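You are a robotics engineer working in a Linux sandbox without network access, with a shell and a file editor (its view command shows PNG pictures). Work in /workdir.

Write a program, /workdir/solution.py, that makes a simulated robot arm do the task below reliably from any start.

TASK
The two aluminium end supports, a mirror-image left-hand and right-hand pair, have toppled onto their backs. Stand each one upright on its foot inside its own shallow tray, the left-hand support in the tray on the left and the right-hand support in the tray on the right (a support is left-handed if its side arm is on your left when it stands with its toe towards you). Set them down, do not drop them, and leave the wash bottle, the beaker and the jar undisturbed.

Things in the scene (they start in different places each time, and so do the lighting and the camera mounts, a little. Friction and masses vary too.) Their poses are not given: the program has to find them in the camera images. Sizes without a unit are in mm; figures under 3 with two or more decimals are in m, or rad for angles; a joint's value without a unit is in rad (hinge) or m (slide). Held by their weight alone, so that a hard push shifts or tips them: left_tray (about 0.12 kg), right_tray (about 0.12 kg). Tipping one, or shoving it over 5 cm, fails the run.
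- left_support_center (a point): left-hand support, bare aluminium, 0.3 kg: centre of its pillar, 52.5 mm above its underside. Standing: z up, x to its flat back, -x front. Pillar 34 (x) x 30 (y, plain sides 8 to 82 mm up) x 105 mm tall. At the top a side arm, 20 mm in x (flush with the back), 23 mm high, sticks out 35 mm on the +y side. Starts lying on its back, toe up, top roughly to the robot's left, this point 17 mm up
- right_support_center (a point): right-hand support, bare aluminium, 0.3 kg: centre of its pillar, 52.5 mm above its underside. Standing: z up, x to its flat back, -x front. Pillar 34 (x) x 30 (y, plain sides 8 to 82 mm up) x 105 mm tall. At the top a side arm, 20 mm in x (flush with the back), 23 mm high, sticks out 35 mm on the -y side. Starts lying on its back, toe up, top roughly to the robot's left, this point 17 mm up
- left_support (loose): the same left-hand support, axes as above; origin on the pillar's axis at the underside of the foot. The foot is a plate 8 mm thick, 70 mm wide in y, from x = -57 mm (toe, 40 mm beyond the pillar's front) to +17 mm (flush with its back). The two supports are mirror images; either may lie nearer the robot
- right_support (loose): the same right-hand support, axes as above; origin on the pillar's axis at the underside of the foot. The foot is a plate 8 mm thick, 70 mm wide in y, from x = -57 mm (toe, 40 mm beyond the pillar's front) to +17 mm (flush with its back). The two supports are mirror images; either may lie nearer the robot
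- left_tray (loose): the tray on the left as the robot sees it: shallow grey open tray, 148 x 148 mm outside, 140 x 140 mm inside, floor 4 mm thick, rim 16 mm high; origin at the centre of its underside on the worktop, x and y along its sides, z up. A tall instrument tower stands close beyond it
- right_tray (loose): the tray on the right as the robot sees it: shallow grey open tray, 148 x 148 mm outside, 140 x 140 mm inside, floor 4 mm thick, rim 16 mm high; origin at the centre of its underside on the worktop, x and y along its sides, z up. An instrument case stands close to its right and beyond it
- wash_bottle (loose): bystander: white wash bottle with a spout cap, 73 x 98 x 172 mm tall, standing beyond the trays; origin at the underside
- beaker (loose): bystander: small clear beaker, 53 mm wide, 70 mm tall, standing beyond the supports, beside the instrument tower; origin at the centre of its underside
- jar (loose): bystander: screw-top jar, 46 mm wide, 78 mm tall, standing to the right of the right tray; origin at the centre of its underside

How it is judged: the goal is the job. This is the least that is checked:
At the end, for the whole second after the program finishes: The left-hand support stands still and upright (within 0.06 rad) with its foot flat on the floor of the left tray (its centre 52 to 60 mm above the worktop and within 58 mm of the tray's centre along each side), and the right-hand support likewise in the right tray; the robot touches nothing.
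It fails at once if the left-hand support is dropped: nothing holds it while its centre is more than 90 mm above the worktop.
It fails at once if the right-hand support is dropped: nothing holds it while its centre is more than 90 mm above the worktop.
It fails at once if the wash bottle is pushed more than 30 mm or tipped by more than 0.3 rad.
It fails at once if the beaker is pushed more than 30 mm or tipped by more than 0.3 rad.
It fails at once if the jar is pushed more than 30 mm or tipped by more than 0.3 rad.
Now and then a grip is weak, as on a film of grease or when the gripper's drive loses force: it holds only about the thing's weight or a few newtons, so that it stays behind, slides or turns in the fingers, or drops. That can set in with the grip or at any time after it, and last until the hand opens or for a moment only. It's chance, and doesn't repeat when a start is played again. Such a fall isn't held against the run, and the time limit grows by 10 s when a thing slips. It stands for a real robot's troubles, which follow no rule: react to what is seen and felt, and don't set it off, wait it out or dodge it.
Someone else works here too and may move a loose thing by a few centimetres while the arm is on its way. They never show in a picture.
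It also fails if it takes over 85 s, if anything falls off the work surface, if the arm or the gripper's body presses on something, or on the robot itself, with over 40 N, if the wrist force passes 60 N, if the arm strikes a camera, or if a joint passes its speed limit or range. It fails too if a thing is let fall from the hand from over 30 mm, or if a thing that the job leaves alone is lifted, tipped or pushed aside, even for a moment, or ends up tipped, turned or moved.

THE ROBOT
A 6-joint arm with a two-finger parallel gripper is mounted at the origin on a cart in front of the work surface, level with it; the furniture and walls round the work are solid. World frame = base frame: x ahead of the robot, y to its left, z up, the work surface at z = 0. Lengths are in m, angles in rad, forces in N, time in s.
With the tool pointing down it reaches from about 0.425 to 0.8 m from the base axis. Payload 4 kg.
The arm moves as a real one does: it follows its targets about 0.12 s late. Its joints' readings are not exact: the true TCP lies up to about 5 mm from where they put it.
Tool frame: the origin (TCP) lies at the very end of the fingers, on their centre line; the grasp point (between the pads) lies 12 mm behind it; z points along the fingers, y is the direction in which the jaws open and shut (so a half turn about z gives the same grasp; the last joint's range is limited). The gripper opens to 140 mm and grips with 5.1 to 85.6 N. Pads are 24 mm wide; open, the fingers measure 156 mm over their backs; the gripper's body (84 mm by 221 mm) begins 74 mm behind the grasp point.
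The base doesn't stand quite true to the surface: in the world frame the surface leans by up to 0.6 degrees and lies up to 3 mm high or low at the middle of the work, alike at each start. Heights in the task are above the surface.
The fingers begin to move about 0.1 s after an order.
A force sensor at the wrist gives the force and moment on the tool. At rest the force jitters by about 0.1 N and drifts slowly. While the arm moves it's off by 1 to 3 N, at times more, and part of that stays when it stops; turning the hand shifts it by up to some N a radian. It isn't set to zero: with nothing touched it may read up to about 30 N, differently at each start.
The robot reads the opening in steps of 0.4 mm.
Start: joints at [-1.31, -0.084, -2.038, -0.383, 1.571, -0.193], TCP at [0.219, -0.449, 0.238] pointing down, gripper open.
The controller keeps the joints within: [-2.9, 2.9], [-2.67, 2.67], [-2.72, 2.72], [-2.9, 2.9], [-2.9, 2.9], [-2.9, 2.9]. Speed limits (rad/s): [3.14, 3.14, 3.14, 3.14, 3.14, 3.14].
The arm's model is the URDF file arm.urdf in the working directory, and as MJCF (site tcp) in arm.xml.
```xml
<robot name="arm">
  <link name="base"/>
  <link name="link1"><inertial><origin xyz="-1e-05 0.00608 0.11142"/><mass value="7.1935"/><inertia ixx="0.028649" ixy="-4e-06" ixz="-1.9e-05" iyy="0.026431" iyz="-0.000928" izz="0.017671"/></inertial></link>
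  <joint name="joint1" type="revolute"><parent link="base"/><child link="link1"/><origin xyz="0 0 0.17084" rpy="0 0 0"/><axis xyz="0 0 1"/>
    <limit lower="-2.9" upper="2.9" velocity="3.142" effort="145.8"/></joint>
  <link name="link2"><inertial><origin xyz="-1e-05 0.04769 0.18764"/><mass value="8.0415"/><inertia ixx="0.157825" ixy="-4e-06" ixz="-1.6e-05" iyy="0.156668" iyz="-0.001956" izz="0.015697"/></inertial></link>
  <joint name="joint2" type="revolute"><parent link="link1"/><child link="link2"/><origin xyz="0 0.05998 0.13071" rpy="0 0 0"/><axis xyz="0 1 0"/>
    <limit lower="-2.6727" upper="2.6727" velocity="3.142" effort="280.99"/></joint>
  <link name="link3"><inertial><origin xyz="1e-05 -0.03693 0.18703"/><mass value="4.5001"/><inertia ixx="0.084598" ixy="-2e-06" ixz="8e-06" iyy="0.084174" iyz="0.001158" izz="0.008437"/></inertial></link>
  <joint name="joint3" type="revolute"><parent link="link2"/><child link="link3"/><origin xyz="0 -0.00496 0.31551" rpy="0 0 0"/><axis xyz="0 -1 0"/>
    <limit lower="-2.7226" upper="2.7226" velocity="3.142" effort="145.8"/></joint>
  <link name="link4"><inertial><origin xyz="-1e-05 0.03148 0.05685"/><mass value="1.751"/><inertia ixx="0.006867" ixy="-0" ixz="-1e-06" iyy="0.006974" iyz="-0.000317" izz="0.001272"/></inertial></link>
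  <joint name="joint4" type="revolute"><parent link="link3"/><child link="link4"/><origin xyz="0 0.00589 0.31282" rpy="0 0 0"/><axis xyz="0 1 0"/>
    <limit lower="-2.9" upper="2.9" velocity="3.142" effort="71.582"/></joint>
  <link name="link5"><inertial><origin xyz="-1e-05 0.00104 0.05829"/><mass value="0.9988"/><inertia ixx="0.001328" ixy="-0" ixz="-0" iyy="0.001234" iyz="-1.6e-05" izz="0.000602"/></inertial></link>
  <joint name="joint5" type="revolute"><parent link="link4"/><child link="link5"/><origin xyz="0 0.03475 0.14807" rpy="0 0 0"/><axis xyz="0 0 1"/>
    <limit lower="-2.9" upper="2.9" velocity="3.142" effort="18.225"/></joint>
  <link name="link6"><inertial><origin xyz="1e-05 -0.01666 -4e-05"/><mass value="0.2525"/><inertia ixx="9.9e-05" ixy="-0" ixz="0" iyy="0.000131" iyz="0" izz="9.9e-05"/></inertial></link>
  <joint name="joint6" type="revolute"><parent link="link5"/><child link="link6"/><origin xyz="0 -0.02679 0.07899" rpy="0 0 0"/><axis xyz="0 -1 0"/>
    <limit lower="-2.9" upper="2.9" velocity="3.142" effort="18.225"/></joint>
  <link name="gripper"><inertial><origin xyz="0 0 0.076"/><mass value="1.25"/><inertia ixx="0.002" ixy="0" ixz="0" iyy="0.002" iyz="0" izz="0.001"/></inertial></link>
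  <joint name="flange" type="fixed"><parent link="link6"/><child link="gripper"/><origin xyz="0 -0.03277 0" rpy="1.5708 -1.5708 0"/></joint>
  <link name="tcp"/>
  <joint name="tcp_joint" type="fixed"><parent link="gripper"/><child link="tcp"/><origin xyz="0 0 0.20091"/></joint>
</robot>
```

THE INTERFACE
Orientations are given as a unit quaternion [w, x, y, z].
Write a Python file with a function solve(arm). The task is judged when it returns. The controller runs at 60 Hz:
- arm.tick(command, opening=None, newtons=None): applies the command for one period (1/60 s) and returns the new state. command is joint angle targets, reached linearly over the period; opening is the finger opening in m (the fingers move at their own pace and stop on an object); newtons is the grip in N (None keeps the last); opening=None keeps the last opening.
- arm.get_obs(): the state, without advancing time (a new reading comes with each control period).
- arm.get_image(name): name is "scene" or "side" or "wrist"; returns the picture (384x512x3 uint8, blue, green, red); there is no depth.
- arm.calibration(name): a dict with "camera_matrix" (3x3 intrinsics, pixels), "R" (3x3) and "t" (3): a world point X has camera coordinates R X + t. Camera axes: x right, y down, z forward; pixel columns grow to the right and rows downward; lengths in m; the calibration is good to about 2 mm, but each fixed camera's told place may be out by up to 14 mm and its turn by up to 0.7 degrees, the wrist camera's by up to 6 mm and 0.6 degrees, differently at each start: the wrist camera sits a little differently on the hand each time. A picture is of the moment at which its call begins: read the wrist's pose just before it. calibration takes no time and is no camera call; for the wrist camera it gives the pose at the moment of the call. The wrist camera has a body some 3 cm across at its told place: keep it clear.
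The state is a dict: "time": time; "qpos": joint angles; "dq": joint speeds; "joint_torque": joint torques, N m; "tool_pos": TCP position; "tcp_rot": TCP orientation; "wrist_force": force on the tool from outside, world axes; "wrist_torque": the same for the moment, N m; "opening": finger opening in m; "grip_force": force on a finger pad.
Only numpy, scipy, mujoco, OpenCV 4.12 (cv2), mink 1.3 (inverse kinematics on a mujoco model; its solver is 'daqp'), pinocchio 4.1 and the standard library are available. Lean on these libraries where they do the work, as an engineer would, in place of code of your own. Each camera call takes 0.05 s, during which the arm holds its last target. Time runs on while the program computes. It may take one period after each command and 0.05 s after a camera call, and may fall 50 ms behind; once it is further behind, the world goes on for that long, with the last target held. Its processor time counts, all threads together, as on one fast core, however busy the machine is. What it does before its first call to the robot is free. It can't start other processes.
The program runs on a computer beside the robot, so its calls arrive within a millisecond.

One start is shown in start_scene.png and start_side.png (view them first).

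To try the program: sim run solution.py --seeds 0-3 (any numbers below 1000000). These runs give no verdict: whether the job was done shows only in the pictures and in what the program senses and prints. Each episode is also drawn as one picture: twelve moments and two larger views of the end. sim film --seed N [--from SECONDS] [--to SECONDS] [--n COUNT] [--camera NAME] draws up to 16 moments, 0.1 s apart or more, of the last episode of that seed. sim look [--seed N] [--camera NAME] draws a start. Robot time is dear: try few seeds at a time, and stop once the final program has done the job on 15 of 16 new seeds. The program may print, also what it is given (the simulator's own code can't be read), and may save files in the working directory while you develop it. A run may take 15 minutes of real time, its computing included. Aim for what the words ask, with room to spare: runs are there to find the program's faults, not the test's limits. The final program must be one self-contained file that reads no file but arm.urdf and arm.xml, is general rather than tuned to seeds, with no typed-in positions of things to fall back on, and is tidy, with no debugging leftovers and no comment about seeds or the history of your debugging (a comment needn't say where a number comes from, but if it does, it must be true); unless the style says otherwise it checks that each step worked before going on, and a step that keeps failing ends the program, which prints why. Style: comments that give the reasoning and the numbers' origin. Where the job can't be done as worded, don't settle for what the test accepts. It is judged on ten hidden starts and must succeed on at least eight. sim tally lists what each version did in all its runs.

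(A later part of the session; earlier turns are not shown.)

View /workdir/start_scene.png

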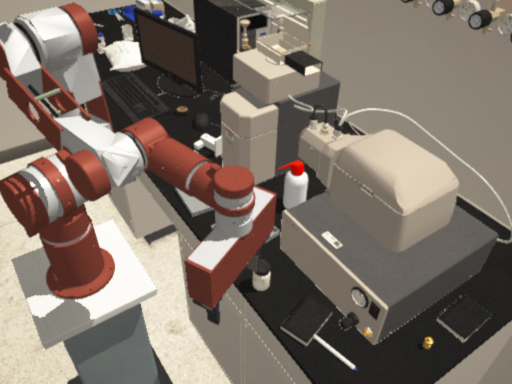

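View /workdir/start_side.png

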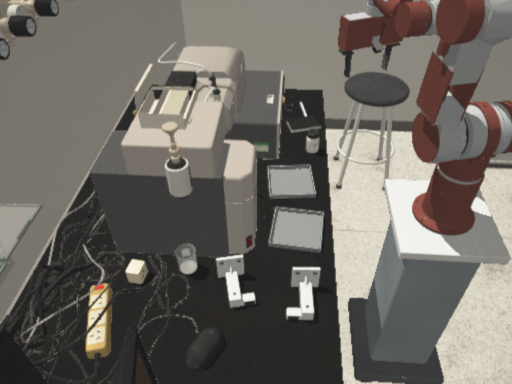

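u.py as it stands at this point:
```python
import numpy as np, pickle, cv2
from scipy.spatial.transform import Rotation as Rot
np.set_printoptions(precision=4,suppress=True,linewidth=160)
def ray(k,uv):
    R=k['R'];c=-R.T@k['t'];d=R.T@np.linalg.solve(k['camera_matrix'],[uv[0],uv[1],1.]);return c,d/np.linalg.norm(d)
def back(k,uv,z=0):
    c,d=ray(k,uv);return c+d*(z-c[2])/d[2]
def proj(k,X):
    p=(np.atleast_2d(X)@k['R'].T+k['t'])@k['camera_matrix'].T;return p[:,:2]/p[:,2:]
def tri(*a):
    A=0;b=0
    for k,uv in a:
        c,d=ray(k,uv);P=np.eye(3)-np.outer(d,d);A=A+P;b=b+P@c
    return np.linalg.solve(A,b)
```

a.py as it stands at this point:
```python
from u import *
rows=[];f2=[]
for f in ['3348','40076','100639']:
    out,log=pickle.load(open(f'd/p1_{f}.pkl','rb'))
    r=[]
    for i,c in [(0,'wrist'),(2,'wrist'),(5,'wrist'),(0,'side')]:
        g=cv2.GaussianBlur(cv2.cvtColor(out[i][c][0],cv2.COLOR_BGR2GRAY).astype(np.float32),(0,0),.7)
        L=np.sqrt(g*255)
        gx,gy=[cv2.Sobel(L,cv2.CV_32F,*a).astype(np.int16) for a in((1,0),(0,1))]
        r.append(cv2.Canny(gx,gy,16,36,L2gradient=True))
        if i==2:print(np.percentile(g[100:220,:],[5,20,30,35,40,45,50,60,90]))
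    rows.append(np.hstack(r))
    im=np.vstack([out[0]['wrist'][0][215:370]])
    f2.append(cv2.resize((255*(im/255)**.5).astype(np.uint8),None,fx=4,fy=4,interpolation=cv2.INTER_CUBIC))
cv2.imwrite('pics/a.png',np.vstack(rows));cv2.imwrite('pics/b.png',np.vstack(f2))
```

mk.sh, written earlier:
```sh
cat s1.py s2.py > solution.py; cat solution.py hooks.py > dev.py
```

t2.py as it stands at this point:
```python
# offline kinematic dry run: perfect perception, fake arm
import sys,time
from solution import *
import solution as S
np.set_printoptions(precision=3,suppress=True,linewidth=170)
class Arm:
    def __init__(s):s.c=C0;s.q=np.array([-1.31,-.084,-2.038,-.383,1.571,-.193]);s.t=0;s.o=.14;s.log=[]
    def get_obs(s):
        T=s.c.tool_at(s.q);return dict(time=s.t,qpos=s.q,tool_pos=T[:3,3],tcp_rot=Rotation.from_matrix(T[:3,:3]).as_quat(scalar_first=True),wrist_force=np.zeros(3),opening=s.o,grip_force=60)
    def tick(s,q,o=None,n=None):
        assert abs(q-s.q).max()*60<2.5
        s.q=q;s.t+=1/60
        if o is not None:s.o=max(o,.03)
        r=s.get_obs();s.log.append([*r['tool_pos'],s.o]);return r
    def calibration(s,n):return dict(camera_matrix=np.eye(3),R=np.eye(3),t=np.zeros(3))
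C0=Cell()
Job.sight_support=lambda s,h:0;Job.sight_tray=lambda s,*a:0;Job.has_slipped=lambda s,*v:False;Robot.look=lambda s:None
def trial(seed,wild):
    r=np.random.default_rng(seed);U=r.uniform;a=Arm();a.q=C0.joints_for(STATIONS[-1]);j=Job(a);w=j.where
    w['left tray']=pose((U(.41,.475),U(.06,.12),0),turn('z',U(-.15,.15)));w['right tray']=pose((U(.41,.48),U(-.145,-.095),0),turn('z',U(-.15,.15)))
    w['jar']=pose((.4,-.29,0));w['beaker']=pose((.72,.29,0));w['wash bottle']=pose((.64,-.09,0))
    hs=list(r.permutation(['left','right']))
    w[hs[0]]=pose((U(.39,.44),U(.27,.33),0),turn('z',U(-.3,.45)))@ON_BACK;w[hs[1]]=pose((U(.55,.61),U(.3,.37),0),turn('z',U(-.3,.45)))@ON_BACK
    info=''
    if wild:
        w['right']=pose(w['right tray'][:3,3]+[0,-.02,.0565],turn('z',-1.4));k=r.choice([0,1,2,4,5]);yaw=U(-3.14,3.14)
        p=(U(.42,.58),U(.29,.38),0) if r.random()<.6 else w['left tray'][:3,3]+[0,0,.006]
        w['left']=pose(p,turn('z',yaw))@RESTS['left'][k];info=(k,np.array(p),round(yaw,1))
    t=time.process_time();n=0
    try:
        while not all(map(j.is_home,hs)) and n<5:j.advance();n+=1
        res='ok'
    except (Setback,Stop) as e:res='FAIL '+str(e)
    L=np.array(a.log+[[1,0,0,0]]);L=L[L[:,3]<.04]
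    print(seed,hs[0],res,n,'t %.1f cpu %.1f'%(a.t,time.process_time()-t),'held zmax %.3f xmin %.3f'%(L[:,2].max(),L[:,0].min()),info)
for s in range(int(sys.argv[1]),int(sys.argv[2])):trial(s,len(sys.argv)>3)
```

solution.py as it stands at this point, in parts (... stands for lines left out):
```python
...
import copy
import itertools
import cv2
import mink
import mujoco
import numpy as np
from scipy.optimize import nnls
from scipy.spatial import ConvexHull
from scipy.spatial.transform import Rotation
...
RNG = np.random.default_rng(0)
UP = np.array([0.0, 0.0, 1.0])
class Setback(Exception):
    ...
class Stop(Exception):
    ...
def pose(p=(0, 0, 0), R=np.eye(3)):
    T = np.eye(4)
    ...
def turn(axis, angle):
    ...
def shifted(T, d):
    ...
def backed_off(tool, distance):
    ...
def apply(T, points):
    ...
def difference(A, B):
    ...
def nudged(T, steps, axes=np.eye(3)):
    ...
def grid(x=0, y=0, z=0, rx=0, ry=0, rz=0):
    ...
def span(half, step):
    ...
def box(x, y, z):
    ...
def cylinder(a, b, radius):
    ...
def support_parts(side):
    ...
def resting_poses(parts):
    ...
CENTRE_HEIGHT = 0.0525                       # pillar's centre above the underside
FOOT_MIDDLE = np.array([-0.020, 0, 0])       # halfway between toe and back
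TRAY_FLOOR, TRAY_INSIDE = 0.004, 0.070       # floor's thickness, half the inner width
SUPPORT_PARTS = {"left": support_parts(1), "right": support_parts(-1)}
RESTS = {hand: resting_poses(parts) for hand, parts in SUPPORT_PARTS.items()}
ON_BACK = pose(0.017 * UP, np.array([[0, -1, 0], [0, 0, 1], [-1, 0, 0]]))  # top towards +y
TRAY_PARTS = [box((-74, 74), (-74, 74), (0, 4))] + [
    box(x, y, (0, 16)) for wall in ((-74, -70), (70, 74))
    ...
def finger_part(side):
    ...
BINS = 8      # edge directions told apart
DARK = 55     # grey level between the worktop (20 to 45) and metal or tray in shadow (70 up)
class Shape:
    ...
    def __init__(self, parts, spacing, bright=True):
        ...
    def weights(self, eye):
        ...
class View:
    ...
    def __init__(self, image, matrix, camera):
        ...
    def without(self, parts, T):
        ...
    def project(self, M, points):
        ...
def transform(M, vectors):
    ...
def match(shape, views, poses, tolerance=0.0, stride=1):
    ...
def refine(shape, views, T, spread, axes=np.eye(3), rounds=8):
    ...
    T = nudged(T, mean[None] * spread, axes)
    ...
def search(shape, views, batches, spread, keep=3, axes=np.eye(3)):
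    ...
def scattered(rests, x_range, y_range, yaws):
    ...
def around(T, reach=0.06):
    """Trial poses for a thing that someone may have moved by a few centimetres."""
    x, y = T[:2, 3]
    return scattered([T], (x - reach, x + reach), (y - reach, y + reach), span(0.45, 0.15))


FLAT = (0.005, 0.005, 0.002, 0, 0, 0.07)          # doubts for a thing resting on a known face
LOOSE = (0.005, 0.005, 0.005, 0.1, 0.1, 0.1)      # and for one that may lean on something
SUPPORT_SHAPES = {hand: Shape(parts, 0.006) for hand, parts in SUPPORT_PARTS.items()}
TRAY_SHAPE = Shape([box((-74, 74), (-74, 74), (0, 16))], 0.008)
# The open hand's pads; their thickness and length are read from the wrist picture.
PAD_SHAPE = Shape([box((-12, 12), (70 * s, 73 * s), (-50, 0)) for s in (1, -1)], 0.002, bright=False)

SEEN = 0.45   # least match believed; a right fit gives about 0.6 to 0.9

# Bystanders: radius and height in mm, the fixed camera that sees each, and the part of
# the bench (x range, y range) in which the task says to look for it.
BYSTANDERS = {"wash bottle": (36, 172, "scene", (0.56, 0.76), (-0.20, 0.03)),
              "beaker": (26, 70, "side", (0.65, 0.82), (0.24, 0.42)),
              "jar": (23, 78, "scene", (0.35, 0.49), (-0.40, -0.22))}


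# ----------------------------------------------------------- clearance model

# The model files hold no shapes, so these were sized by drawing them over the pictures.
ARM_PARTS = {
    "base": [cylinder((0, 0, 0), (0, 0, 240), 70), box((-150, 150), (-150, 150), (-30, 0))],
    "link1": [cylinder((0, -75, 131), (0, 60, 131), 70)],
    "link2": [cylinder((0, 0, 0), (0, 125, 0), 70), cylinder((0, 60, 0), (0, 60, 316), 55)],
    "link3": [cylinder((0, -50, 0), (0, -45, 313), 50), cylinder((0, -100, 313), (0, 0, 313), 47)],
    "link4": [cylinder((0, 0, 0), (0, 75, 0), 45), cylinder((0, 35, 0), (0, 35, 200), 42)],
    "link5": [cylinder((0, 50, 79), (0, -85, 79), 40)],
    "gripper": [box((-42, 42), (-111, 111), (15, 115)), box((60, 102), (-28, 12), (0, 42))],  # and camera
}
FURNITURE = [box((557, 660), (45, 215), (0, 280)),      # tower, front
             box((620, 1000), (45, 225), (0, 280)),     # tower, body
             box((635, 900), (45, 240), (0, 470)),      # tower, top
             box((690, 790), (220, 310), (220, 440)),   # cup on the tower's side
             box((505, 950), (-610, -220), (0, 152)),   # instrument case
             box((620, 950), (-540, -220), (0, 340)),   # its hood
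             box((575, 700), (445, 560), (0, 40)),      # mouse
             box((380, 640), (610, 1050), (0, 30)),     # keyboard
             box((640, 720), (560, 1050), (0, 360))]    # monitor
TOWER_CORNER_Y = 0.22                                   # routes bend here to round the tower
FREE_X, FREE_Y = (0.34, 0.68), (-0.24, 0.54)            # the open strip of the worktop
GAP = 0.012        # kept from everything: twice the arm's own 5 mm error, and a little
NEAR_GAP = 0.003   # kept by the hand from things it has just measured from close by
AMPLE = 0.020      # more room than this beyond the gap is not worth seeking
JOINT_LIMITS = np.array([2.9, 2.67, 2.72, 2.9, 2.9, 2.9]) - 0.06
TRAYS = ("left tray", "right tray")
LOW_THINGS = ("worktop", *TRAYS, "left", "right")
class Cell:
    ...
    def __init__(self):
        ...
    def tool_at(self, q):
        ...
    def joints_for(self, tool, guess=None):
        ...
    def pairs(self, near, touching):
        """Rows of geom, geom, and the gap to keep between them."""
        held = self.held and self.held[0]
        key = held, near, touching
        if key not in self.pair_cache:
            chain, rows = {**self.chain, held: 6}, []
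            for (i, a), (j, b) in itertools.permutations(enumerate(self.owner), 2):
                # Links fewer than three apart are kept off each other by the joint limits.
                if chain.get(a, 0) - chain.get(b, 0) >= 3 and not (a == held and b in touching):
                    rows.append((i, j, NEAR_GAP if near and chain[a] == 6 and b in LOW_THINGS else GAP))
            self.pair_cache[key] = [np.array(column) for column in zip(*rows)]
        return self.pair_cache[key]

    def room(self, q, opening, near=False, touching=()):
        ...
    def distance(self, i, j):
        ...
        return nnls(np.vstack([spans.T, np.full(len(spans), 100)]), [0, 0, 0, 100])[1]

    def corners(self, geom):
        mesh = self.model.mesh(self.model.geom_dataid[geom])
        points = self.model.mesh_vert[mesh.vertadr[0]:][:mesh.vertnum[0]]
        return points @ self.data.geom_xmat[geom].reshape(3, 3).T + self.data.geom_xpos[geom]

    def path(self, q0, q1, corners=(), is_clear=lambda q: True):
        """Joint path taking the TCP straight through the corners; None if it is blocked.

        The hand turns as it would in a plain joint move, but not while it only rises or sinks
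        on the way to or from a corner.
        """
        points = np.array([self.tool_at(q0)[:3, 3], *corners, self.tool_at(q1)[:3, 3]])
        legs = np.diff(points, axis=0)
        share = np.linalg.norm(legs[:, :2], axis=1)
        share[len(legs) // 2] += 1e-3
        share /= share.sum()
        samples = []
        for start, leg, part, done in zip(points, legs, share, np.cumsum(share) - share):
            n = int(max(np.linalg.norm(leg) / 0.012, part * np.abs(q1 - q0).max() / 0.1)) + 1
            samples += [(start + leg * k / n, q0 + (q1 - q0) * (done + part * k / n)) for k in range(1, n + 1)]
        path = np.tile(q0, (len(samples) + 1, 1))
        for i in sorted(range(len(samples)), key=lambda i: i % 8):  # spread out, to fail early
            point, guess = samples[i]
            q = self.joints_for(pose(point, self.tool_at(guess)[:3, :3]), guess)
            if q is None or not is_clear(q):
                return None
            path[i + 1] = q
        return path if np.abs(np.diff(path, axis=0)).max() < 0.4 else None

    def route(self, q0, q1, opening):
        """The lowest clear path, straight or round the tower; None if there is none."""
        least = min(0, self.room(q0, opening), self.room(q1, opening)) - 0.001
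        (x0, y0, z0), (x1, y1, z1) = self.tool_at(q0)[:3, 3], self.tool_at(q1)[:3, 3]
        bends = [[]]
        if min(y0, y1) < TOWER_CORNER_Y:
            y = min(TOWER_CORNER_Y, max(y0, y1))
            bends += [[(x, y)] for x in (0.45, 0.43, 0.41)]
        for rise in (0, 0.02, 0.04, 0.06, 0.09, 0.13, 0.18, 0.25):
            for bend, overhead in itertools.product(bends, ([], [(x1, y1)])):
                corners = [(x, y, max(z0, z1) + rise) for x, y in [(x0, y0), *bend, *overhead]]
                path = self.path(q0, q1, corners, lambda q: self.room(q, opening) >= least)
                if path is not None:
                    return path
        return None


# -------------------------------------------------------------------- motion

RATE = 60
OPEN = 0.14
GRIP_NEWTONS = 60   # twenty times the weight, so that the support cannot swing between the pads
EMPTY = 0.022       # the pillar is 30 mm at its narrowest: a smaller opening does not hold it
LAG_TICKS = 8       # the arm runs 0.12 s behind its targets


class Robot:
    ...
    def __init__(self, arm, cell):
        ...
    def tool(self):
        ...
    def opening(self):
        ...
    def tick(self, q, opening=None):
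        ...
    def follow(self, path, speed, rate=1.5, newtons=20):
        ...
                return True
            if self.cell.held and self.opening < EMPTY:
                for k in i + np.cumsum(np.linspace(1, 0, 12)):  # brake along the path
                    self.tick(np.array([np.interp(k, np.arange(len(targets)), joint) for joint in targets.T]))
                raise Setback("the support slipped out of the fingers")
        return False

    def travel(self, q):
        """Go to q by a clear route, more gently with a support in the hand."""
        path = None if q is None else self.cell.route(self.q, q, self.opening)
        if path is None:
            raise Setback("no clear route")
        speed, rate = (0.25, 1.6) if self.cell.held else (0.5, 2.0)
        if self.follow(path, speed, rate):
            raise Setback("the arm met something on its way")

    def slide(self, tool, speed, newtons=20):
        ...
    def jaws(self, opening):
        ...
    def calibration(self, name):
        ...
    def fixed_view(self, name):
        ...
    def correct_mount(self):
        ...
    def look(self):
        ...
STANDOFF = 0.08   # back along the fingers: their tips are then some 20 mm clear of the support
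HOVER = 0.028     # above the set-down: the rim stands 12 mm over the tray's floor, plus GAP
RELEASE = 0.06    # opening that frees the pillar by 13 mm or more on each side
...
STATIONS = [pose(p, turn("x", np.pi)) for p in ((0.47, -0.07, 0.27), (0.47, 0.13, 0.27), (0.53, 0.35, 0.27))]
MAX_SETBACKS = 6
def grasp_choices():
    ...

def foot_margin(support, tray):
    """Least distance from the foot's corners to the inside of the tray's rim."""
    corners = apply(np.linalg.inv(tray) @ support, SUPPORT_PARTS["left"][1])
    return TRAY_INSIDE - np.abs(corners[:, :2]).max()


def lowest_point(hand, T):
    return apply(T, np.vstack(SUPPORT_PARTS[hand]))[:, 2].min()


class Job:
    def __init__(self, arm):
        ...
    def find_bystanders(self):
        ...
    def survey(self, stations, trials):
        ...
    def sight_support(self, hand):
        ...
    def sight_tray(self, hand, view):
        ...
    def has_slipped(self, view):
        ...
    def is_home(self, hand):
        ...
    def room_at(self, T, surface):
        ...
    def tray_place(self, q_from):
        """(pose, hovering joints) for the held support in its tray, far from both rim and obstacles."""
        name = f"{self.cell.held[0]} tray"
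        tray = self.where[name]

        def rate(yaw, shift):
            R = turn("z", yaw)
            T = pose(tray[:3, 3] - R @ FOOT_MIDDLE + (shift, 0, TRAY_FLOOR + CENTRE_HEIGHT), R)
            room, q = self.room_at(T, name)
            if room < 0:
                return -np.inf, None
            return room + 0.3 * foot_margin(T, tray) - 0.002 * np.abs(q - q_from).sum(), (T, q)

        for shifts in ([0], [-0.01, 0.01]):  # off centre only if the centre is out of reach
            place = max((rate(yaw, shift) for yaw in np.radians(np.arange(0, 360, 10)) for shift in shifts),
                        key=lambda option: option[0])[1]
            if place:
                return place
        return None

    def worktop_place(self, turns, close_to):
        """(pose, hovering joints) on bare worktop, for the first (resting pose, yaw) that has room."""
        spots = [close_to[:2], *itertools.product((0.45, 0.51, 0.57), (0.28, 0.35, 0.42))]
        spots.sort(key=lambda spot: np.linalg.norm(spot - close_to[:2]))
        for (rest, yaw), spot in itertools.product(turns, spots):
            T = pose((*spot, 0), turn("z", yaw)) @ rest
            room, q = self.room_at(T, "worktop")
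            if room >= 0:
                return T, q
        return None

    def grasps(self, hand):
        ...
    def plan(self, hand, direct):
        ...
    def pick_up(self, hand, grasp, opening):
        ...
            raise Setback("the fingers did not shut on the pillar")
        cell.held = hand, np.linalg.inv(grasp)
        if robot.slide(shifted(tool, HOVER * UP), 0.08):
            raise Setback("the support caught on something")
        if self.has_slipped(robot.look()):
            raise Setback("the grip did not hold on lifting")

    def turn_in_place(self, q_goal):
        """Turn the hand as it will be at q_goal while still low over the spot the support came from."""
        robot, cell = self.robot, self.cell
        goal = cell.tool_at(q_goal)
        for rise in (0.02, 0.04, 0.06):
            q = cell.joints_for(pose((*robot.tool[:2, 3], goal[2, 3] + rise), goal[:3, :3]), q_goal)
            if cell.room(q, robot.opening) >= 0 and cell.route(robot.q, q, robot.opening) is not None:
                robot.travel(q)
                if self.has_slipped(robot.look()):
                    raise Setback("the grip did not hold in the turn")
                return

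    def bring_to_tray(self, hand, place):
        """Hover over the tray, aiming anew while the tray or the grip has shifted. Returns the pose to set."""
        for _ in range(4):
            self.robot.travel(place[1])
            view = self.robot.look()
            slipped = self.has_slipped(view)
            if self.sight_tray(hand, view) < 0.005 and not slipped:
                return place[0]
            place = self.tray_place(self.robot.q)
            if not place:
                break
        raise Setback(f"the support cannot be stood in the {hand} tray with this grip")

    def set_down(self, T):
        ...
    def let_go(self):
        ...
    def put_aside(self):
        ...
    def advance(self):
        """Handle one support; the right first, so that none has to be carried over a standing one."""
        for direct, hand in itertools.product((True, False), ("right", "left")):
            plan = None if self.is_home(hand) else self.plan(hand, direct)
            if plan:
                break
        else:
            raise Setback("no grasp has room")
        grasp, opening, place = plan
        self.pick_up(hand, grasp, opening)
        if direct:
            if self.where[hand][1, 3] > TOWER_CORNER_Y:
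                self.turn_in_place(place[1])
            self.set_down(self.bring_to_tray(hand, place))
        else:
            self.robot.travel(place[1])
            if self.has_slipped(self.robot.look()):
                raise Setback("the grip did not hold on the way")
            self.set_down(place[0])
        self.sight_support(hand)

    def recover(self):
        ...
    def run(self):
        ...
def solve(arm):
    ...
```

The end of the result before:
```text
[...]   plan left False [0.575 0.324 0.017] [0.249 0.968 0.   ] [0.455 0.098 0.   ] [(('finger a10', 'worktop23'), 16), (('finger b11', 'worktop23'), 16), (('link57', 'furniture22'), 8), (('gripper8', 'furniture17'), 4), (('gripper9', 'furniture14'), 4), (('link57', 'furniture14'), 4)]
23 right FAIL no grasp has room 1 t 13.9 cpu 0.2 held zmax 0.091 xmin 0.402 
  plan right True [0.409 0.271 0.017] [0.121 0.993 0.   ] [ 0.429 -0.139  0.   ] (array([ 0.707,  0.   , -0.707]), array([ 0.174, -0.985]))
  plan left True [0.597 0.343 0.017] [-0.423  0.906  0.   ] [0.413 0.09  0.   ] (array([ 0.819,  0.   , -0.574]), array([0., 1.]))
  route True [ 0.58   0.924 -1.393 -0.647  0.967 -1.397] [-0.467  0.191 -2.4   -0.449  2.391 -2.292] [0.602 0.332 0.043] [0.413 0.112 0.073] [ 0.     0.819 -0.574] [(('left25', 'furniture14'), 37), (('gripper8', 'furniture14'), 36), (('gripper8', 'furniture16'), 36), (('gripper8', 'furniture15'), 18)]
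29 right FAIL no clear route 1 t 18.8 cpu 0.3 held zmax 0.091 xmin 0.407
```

```bash
cd /workdir; cat > a.py <<'E'
from u import *
out,log=pickle.load(open('d/p1_100639.pkl','rb'))
g=lambda im:cv2.resize((255*(im/255)**.5).astype(np.uint8),None,fx=5,fy=5,interpolation=cv2.INTER_CUBIC)
cv2.imwrite('pics/a.png',np.hstack([g(out[0]['side'][0][104:384,100:300]),g(out[0]['scene'][0][0:280,100:300])]))
E
python3 a.py; rm pics/look_*; for s in 10 11 12 13 14 15 16 17 18 19 20 21; do sim look --seed $s --camera side >/dev/null; done; python3 - <<'E'
import cv2,glob,numpy as np
I=[cv2.resize(cv2.imread(f)[110:380,165:355],None,fx=1.75,fy=1.75) for f in sorted(glob.glob('pics/look_*'))]
cv2.imwrite('pics/b.png',np.vstack([np.hstack(I[:6]),np.hstack(I[6:12])]))
E
```

View /workdir/pics/a.png

View /workdir/pics/b.png

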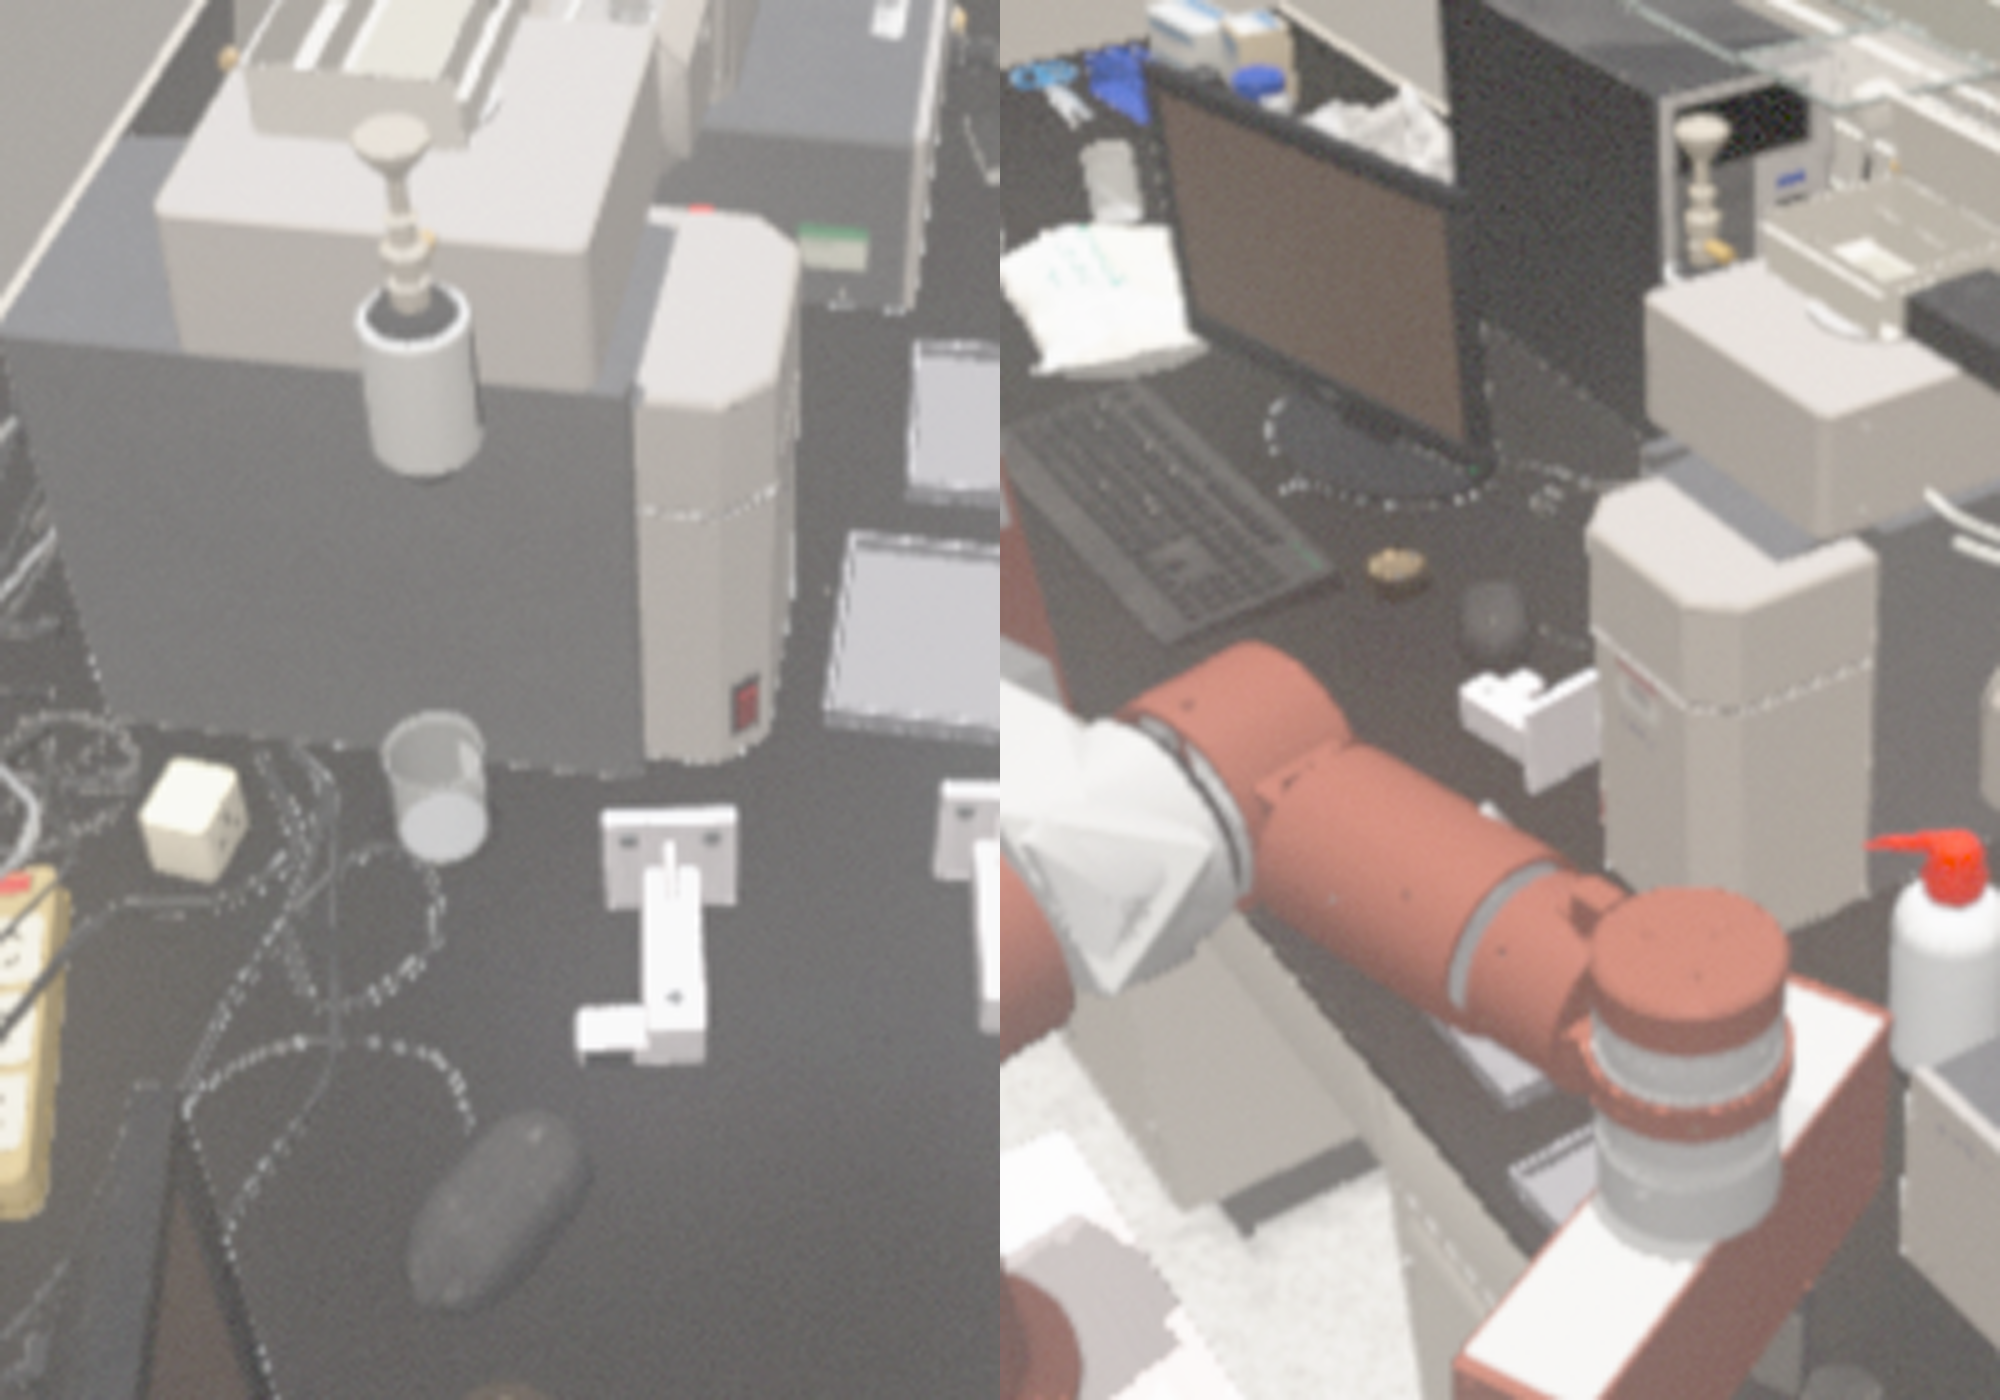

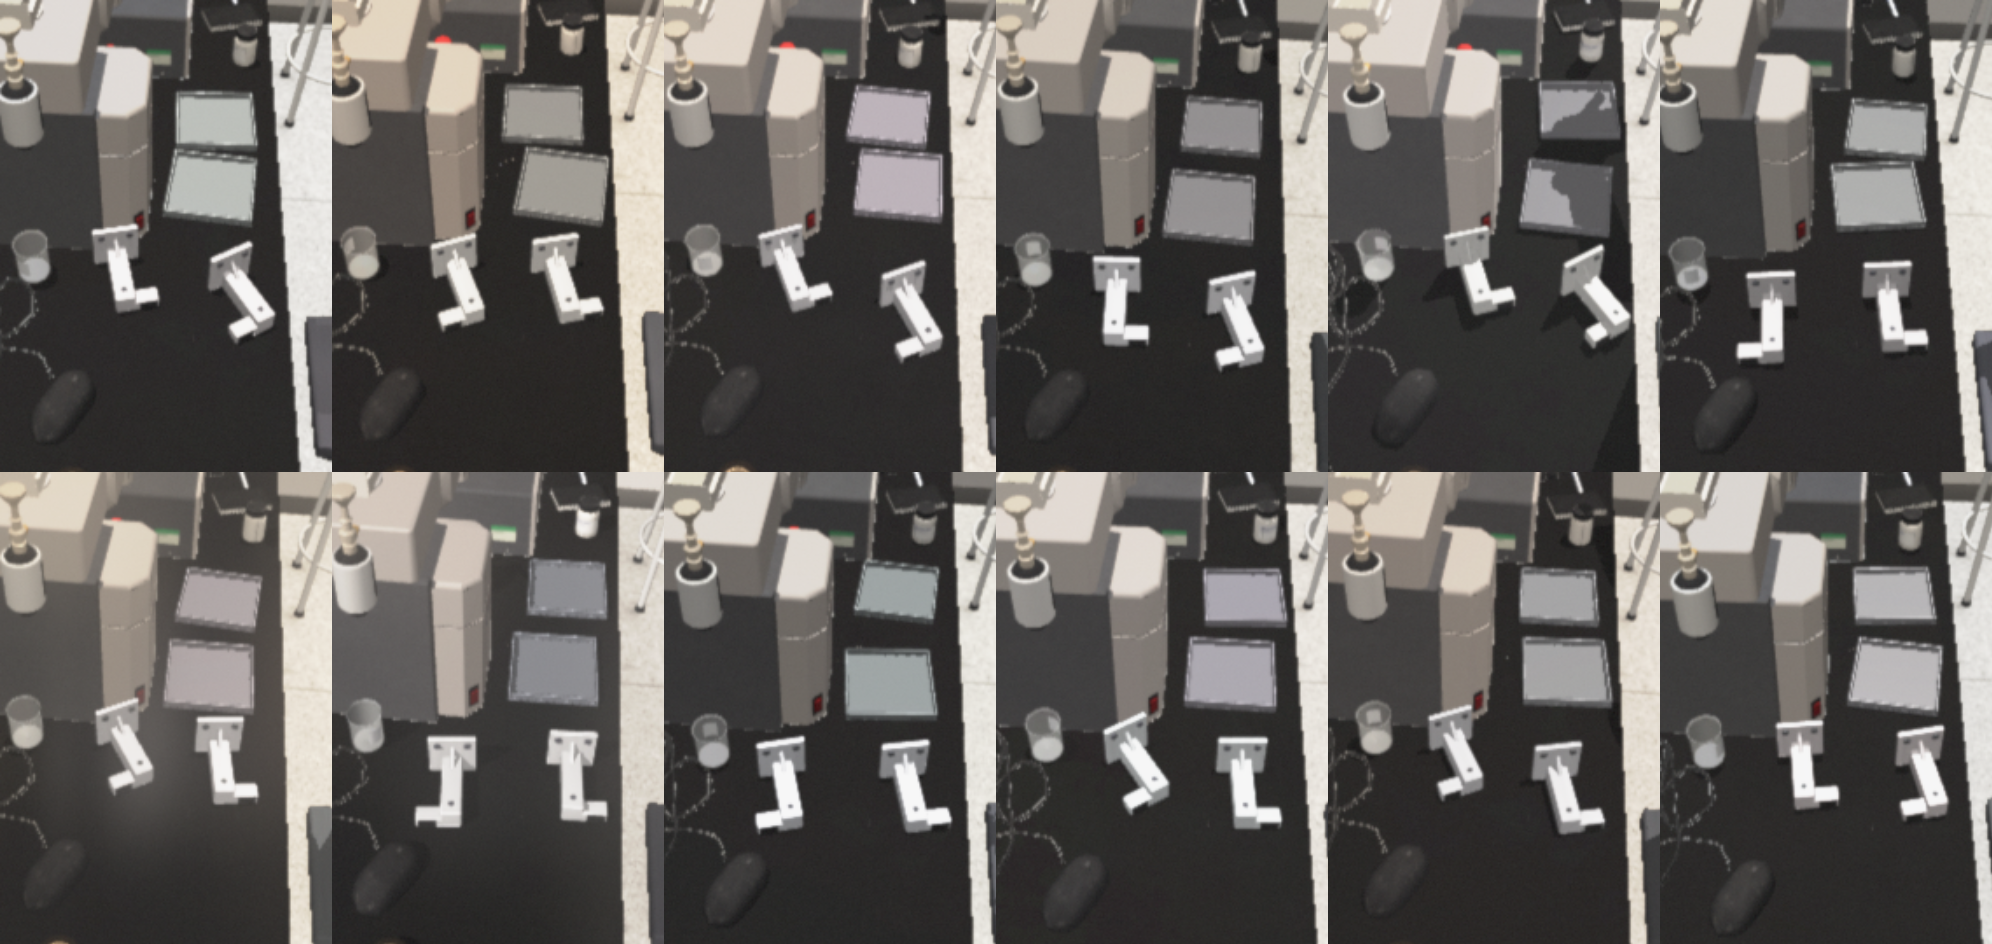

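```bash
cd /workdir; cat > a.py <<'E'
from u import *
out,log=pickle.load(open('d/p1_100639.pkl','rb'));ks=out[0]['side'][1];kc=out[0]['scene'][1]
S=lambda x,y:(100+x/5-.4,104+y/5-.4);C=lambda x,y:(100+(x-1000)/5-.4,y/5-.4)
T=lambda a,b:tri((ks,S(*a)),(kc,C(*b)))
print('mon bottom',T((187,1105),(1480,472)),'funnel',T((392,135),(1703,127)),'upper',T((585,250),(1648,297)),'tower',T((722,405),(1600,497)),T((645,402),(1640,478)))
for z in (.3,.33,.36):print(back(kc,C(1462,190),z),back(kc,C(1148,62),z))
print(back(kc,C(1195,330),.04),back(kc,C(1290,490),0),'tape',back(kc,C(1395,565),.02),'kb',back(kc,C(1170,640),0),back(kc,C(1335,585),0))
for z in (.22,.24,.26,.28):print('cup',back(ks,S(425,435),z),back(ks,S(482,435),z))
k=out[4]['wrist'][1];print([back(k,p,.015) for p in [(408,58),(435,85),(460,75),(505,0),(440,0)]],[back(ks,S(*p),.015) for p in [(590,1150),(540,1112),(410,1260),(450,1310)]])
E
python3 a.py
```

```text
mon bottom [0.7107 0.546  0.1277] funnel [0.7031 0.282  0.4659] upper [0.6351 0.2423 0.386 ] tower [0.5778 0.2126 0.2768] [0.6131 0.2182 0.2778]
[0.7091 0.6328 0.3   ] [0.617  1.0177 0.3   ]
[0.6761 0.5688 0.33  ] [0.5879 0.9377 0.33  ]
[0.6432 0.5048 0.36  ] [0.5588 0.8578 0.36  ]
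[0.6279 1.0437 0.04  ] [0.5968 0.7901 0.    ] tape [0.6009 0.5978 0.02  ] kb [0.4124 0.6281 0.    ] [0.5588 0.628  0.    ]
cup [0.7387 0.1909 0.22  ] [0.7099 0.1866 0.22  ]
cup [0.7311 0.2123 0.24  ] [0.7032 0.2081 0.24  ]
cup [0.7236 0.2337 0.26  ] [0.6964 0.2296 0.26  ]
cup [0.7161 0.2551 0.28  ] [0.6897 0.2511 0.28  ]
[array([0.6046, 0.4589, 0.015 ]), array([0.6306, 0.4364, 0.015 ]), array([0.6513, 0.4448, 0.015 ]), array([0.6805, 0.5045, 0.015 ]), array([0.6265, 0.5046, 0.015 ])] [array([0.6082, 0.4586, 0.015 ]), array([0.6362, 0.4422, 0.015 ]), array([0.6791, 0.5243, 0.015 ]), array([0.6551, 0.5448, 0.015 ])]
```

```bash
cd /workdir; cat > ed.py <<'E'
def edit(f,*pairs):
    s=open(f).read()
    for p in pairs:
        if len(p)==2:
            assert s.count(p[0])==1,(s.count(p[0]),p[0]);s=s.replace(*p)
        else:
            i=s.index(p[0]);j=s.index(p[1],i);s=s[:i]+p[2]+s[j:]
    open(f,'w').write(s)
E
python3 - <<'E'
from ed import edit
edit('s2.py',
('FURNITURE = ','TOWER_CORNER_Y','''# The bench's fixtures, which stand alike at every start, boxed in from the three cameras' pictures.
FURNITURE = [np.vstack([box((557, 660), (70, 190), (0, 280)),
                        box((580, 660), (45, 217), (0, 280))]),   # tower: front, with cut corners
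             box((615, 1000), (45, 225), (0, 280)),               # tower: body
             box((632, 900), (45, 245), (275, 470)),              # tower: top
             box((672, 745), (240, 315), (280, 480)),             # cup on the tower's side
             box((505, 950), (-610, -220), (0, 152)),             # instrument case
             box((620, 950), (-540, -220), (0, 340)),             # its hood
             box((598, 690), (432, 550), (0, 40)),                # mouse
             box((380, 640), (575, 1050), (0, 30)),               # keyboard and roll of tape
             np.vstack([box((675, 740), (535,), (0, 360)),
                        box((560, 680), (1050,), (0, 360))])]     # monitor
'''),
('(0, 0, 240), 70), box','(0, 0, 171), 70), box'),
('"link1": [','"link1": [cylinder((0, 0, 0), (0, 0, 100), 70), '),
("                # Links fewer than three apart are kept off each other by the joint limits.\n","                # Neighbouring links are kept off each other by the joint limits.\n"),
("chain.get(b, 0) >= 3","chain.get(b, 0) >= 2"),
('    def path(self','\n\n# -------------------------------------------------------------------- motion','''    def path(self, q0, q1, corners=(), is_clear=lambda q: True):
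        """Joint path taking the TCP straight through the corners; None if it is blocked.

        A corner is (x, y, z, s): the hand is turned there as at share s of a plain joint move.
        """
        points = np.array([(*self.tool_at(q0)[:3, 3], 0), *corners, (*self.tool_at(q1)[:3, 3], 1)])
        samples = []
        for a, b in zip(points, points[1:]):  # a sample for each 12 mm or 0.1 rad
            n = max(np.linalg.norm(b[:3] - a[:3]) / 0.012, (b[3] - a[3]) * np.abs(q1 - q0).max() / 0.1)
            samples += list(np.linspace(a, b, int(n) + 2)[1:])
        path = np.tile(q0, (len(samples) + 1, 1))
        for i in RNG.permutation(len(samples)):  # in no order, to fail early
            guess = q0 + (q1 - q0) * samples[i][3]
            q = self.joints_for(pose(samples[i][:3], self.tool_at(guess)[:3, :3]), guess)
            if q is None or not is_clear(q):
                return None
            path[i + 1] = q
        return path if np.abs(np.diff(path, axis=0)).max() < 0.4 else None

    def route(self, q0, q1, opening, tries=400):
        """A short, low, clear path: up, across through two bends, and down. None if none is found."""
        least = min(0, self.room(q0, opening), self.room(q1, opening)) - 0.001
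        p0, p1 = self.tool_at(q0)[:3, 3], self.tool_at(q1)[:3, 3]
        ends = np.array([(*p0[:2], 0), (*p1[:2], 1)])
        bends = [ends, ends[[0, 0]]]
        for _ in range(150):
            bend = ends[0] + np.sort(RNG.random((2, 1)), axis=0) * (ends[1] - ends[0])
            bend += RNG.normal(0, (0.06, 0.03, 0.3), (2, 3))
            bend[:, 0] = np.maximum(bend[:, 0], FREE_X[0] + 0.07)  # stay well over the worktop
            bend[:, 2] = np.sort(np.clip(bend[:, 2], 0, 1))
            bends.append(bend)
        options = []
        for rise, bend in itertools.product((0, 0.015, 0.03, 0.045, 0.06, 0.08, 0.11, 0.15, 0.2), bends):
            corners = np.array([(x, y, max(p0[2], p1[2]) + rise, s) for x, y, s in (ends[0], *bend)])
            length = np.linalg.norm(np.diff([p0, *corners[:, :3], p1], axis=0), axis=1).sum()
            options.append((length, corners))
        options.sort(key=lambda option: option[0])
        for _, corners in (options[:200] + options[200::5])[:tries]:
            path = self.path(q0, q1, corners, lambda q: self.room(q, opening) >= least)
            if path is not None:
                return path
        return None
'''),
('''    def travel(self, q):
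        """Go to q by a clear route, more gently with a support in the hand."""
        path = None if q is None else self.cell.route(self.q, q, self.opening)
''','''    def travel(self, q, path=None):
        """Go to q by a clear route, more gently with a support in the hand."""
        if path is None and q is not None:
            path = self.cell.route(self.q, q, self.opening)
'''),
('''            return room + 0.3 * foot_margin(T, tray) - 0.002 * np.abs(q - q_from).sum(), (T, q)''',
'''            swing = np.linalg.norm(self.cell.tool_at(q)[:3, 2] - pointing)
            return room + 0.3 * foot_margin(T, tray) - 0.015 * swing, (T, q)'''),
('''        tray = self.where[name]

''','''        tray, pointing = self.where[name], self.cell.tool_at(q_from)[:3, 2]

'''),
('''        spots = [close_to[:2], *itertools.product((0.45, 0.51, 0.57), (0.28, 0.35, 0.42))]
        spots.sort(key=lambda spot: np.linalg.norm(spot - close_to[:2]))
        for (rest, yaw), spot in itertools.product(turns, spots):''','''        for (rest, yaw), spot in itertools.product(turns, open_spots(close_to)):'''),
('def lowest_point','''def open_spots(point):
    """The point's own (x, y), then places on the wide part of the worktop, the nearest first."""
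    spots = [point[:2], *itertools.product((0.45, 0.51, 0.56), (0.28, 0.34, 0.40))]
    return sorted(spots, key=lambda spot: np.linalg.norm(spot - point[:2]))


def lowest_point'''),
('    def turn_in_place','    def bring_to_tray','''    def turn_upright(self, q_goal):
        """Turn the hand as it will be at q_goal, low over the wide part of the worktop."""
        robot, cell = self.robot, self.cell
        goal = cell.tool_at(q_goal)
        for rise, spot in itertools.product((0.02, 0.06), open_spots(robot.tool[:3, 3])):
            q = cell.joints_for(pose((*spot, goal[2, 3] + rise), goal[:3, :3]), q_goal)
            path = cell.route(robot.q, q, robot.opening, tries=40) if cell.room(q, robot.opening) >= 0 else None
            if path is not None:
                robot.travel(q, path)
                if self.has_slipped(robot.look()):
                    raise Setback("the grip did not hold in the turn")
                return

'''),
('self.turn_in_place(','self.turn_upright('))
E
sed -i 's/U(-.3,.45)/U(-.1,.7)/g; s/U(.55,.61),U(.3,.37)/U(.55,.61),U(.29,.38)/' t2.py
sh mk.sh; export OPENBLAS_NUM_THREADS=1; python3 t2.py 0 50 > o1 &  python3 t2.py 0 60 w | grep -v 'ok [01]'; wait; cat o1
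```

```text
0 left FAIL no grasp has room 0 t 0.0 cpu 0.0 held zmax 0.000 xmin 1.000 (np.int64(4), array([0.451, 0.076, 0.006]), -2.9)
4 left FAIL no grasp has room 0 t 0.0 cpu 0.1 held zmax 0.000 xmin 1.000 (np.int64(5), array([0.471, 0.091, 0.006]), 1.8)
7 right ok 2 t 22.9 cpu 0.3 held zmax 0.095 xmin 0.445 (np.int64(0), array([0.509, 0.38 , 0.   ]), -0.3)
9 right ok 2 t 25.8 cpu 0.5 held zmax 0.091 xmin 0.416 (np.int64(5), array([0.467, 0.077, 0.006]), 2.1)
11 left ok 2 t 23.6 cpu 0.3 held zmax 0.095 xmin 0.413 (np.int64(0), array([0.546, 0.35 , 0.   ]), -1.4)
12 left ok 2 t 23.6 cpu 0.3 held zmax 0.106 xmin 0.408 (np.int64(4), array([0.493, 0.332, 0.   ]), -1.5)
13 right FAIL no grasp has room 0 t 0.0 cpu 0.0 held zmax 0.000 xmin 1.000 (np.int64(4), array([0.466, 0.111, 0.006]), -0.4)
15 left ok 2 t 25.3 cpu 0.4 held zmax 0.106 xmin 0.440 (np.int64(4), array([0.562, 0.325, 0.   ]), 2.8)
16 right ok 2 t 24.1 cpu 0.3 held zmax 0.091 xmin 0.451 (np.int64(5), array([0.447, 0.086, 0.006]), 1.2)
20 right ok 2 t 24.7 cpu 0.4 held zmax 0.110 xmin 0.422 (np.int64(0), array([0.549, 0.363, 0.   ]), -2.7)
22 left FAIL no grasp has room 0 t 0.0 cpu 0.0 held zmax 0.000 xmin 1.000 (np.int64(5), array([0.548, 0.328, 0.   ]), -1.1)
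24 right FAIL no grasp has room 0 t 0.0 cpu 0.1 held zmax 0.000 xmin 1.000 (np.int64(5), array([0.431, 0.084, 0.006]), -2.9)
28 left FAIL no grasp has room 0 t 0.0 cpu 0.0 held zmax 0.000 xmin 1.000 (np.int64(5), array([0.465, 0.113, 0.006]), -2.7)
29 right ok 2 t 25.9 cpu 0.5 held zmax 0.106 xmin 0.404 (np.int64(1), array([0.413, 0.09 , 0.006]), 2.3)
30 left FAIL no grasp has room 0 t 0.0 cpu 0.0 held zmax 0.000 xmin 1.000 (np.int64(1), array([0.543, 0.345, 0.   ]), -0.7)
31 left ok 2 t 22.9 cpu 0.3 held zmax 0.093 xmin 0.431 (np.int64(0), array([0.437, 0.316, 0.   ]), -1.8)
32 right ok 2 t 25.2 cpu 0.3 held zmax 0.093 xmin 0.424 (np.int64(5), array([0.508, 0.327, 0.   ]), 2.6)
33 right ok 2 t 23.3 cpu 0.3 held zmax 0.106 xmin 0.420 (np.int64(4), array([0.544, 0.362, 0.   ]), -1.0)
34 left ok 2 t 23.6 cpu 0.3 held zmax 0.091 xmin 0.406 (np.int64(5), array([0.41 , 0.112, 0.006]), -2.0)
37 left FAIL no grasp has room 0 t 0.0 cpu 0.1 held zmax 0.000 xmin 1.000 (np.int64(5), array([0.456, 0.1  , 0.006]), -2.3)
39 right ok 2 t 23.4 cpu 0.3 held zmax 0.093 xmin 0.436 (np.int64(0), array([0.497, 0.341, 0.   ]), -1.7)
44 left ok 2 t 25.2 cpu 0.3 held zmax 0.093 xmin 0.415 (np.int64(0), array([0.418, 0.075, 0.006]), 2.7)
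45 right FAIL no grasp has room 0 t 0.0 cpu 0.0 held zmax 0.000 xmin 1.000 (np.int64(4), array([0.447, 0.092, 0.006]), 0.2)
46 right FAIL no grasp has room 0 t 0.0 cpu 0.0 held zmax 0.000 xmin 1.000 (np.int64(4), array([0.469, 0.065, 0.006]), -2.8)
47 left FAIL no grasp has room 0 t 0.0 cpu 0.1 held zmax 0.000 xmin 1.000 (np.int64(1), array([0.458, 0.105, 0.006]), 2.0)
50 left ok 2 t 27.0 cpu 0.4 held zmax 0.110 xmin 0.455 (np.int64(0), array([0.578, 0.342, 0.   ]), -2.4)
51 right FAIL no grasp has room 0 t 0.0 cpu 0.0 held zmax 0.000 xmin 1.000 (np.int64(5), array([0.579, 0.309, 0.   ]), 1.6)
52 left FAIL no grasp has room 0 t 0.0 cpu 0.0 held zmax 0.000 xmin 1.000 (np.int64(1), array([0.45 , 0.094, 0.006]), -2.6)
54 right ok 2 t 24.1 cpu 0.3 held zmax 0.106 xmin 0.406 (np.int64(4), array([0.424, 0.091, 0.006]), -2.1)
55 right FAIL no grasp has room 0 t 0.0 cpu 0.0 held zmax 0.000 xmin 1.000 (np.int64(4), array([0.575, 0.343, 0.   ]), -1.0)
56 left FAIL no grasp has room 0 t 0.0 cpu 0.0 held zmax 0.000 xmin 1.000 (np.int64(4), array([0.457, 0.061, 0.006]), -2.7)
59 left FAIL no grasp has room 0 t 0.0 cpu 0.0 held zmax 0.000 xmin 1.000 (np.int64(0), array([0.448, 0.11 , 0.006]), 0.0)
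0 left ok 2 t 31.8 cpu 0.7 held zmax 0.136 xmin 0.411 
1 right FAIL no clear route 1 t 13.5 cpu 0.7 held zmax 0.091 xmin 0.409 
2 left ok 2 t 29.6 cpu 0.9 held zmax 0.241 xmin 0.398 
3 right ok 2 t 28.8 cpu 0.5 held zmax 0.093 xmin 0.398 
4 left ok 2 t 30.7 cpu 0.9 held zmax 0.126 xmin 0.403 
5 right ok 2 t 28.1 cpu 0.5 held zmax 0.091 xmin 0.401 
6 right ok 2 t 28.4 cpu 0.4 held zmax 0.095 xmin 0.406 
7 right ok 2 t 28.2 cpu 0.4 held zmax 0.091 xmin 0.429 
8 right ok 2 t 27.6 cpu 0.5 held zmax 0.091 xmin 0.412 
9 right FAIL no clear route 1 t 13.8 cpu 0.6 held zmax 0.091 xmin 0.437 
10 right ok 2 t 29.1 cpu 0.5 held zmax 0.093 xmin 0.424 
11 left ok 2 t 29.9 cpu 1.2 held zmax 0.173 xmin 0.402 
12 left ok 2 t 28.7 cpu 0.6 held zmax 0.093 xmin 0.403 
13 right ok 2 t 29.9 cpu 0.5 held zmax 0.095 xmin 0.399 
14 left FAIL no clear route 0 t 7.3 cpu 0.5 held zmax 0.091 xmin 0.600 
15 left FAIL no clear route 0 t 7.7 cpu 0.6 held zmax 0.093 xmin 0.560 
16 right ok 2 t 29.1 cpu 0.4 held zmax 0.109 xmin 0.438 
17 left ok 2 t 28.5 cpu 0.9 held zmax 0.138 xmin 0.419 
18 left FAIL no clear route 0 t 6.6 cpu 0.6 held zmax 0.093 xmin 0.560 
19 right ok 2 t 30.3 cpu 1.0 held zmax 0.095 xmin 0.418 
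20 right ok 2 t 28.8 cpu 0.6 held zmax 0.093 xmin 0.436 
21 left ok 2 t 27.6 cpu 1.1 held zmax 0.123 xmin 0.401 
22 left ok 2 t 28.5 cpu 0.6 held zmax 0.151 xmin 0.436 
23 right ok 2 t 28.1 cpu 0.4 held zmax 0.091 xmin 0.405 
24 right ok 2 t 28.2 cpu 0.5 held zmax 0.093 xmin 0.401 
25 right ok 2 t 28.9 cpu 0.5 held zmax 0.096 xmin 0.415 
26 left ok 2 t 27.4 cpu 0.8 held zmax 0.093 xmin 0.399 
27 right ok 2 t 28.2 cpu 0.4 held zmax 0.093 xmin 0.408 
28 left FAIL no clear route 0 t 8.0 cpu 0.5 held zmax 0.093 xmin 0.560 
29 right ok 2 t 27.5 cpu 0.4 held zmax 0.093 xmin 0.410 
30 left ok 2 t 27.9 cpu 1.0 held zmax 0.123 xmin 0.400 
31 left FAIL no clear route 0 t 8.1 cpu 0.8 held zmax 0.095 xmin 0.510 
32 right ok 2 t 29.3 cpu 0.5 held zmax 0.093 xmin 0.424 
33 right ok 2 t 28.0 cpu 0.5 held zmax 0.091 xmin 0.421 
34 left ok 2 t 29.2 cpu 0.7 held zmax 0.123 xmin 0.423 
35 left FAIL no clear route 0 t 8.7 cpu 0.9 held zmax 0.095 xmin 0.510 
36 right ok 2 t 28.7 cpu 0.5 held zmax 0.093 xmin 0.426 
37 left FAIL no clear route 0 t 7.9 cpu 0.6 held zmax 0.110 xmin 0.560 
38 right ok 2 t 28.1 cpu 0.4 held zmax 0.091 xmin 0.419 
39 right ok 2 t 29.3 cpu 0.5 held zmax 0.110 xmin 0.407 
40 right ok 2 t 28.2 cpu 0.4 held zmax 0.091 xmin 0.413 
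41 left ok 2 t 29.6 cpu 0.8 held zmax 0.126 xmin 0.419 
42 left ok 2 t 29.2 cpu 0.8 held zmax 0.153 xmin 0.416 
43 left ok 2 t 30.4 cpu 0.8 held zmax 0.176 xmin 0.407 
44 left FAIL no clear route 0 t 6.7 cpu 0.5 held zmax 0.093 xmin 0.615 
45 right ok 2 t 28.7 cpu 0.4 held zmax 0.093 xmin 0.425 
46 right ok 2 t 29.4 cpu 0.4 held zmax 0.093 xmin 0.435 
47 left ok 2 t 28.7 cpu 0.9 held zmax 0.138 xmin 0.412 
48 right ok 2 t 27.9 cpu 0.4 held zmax 0.091 xmin 0.417 
49 left ok 2 t 29.5 cpu 0.7 held zmax 0.126 xmin 0.419
```

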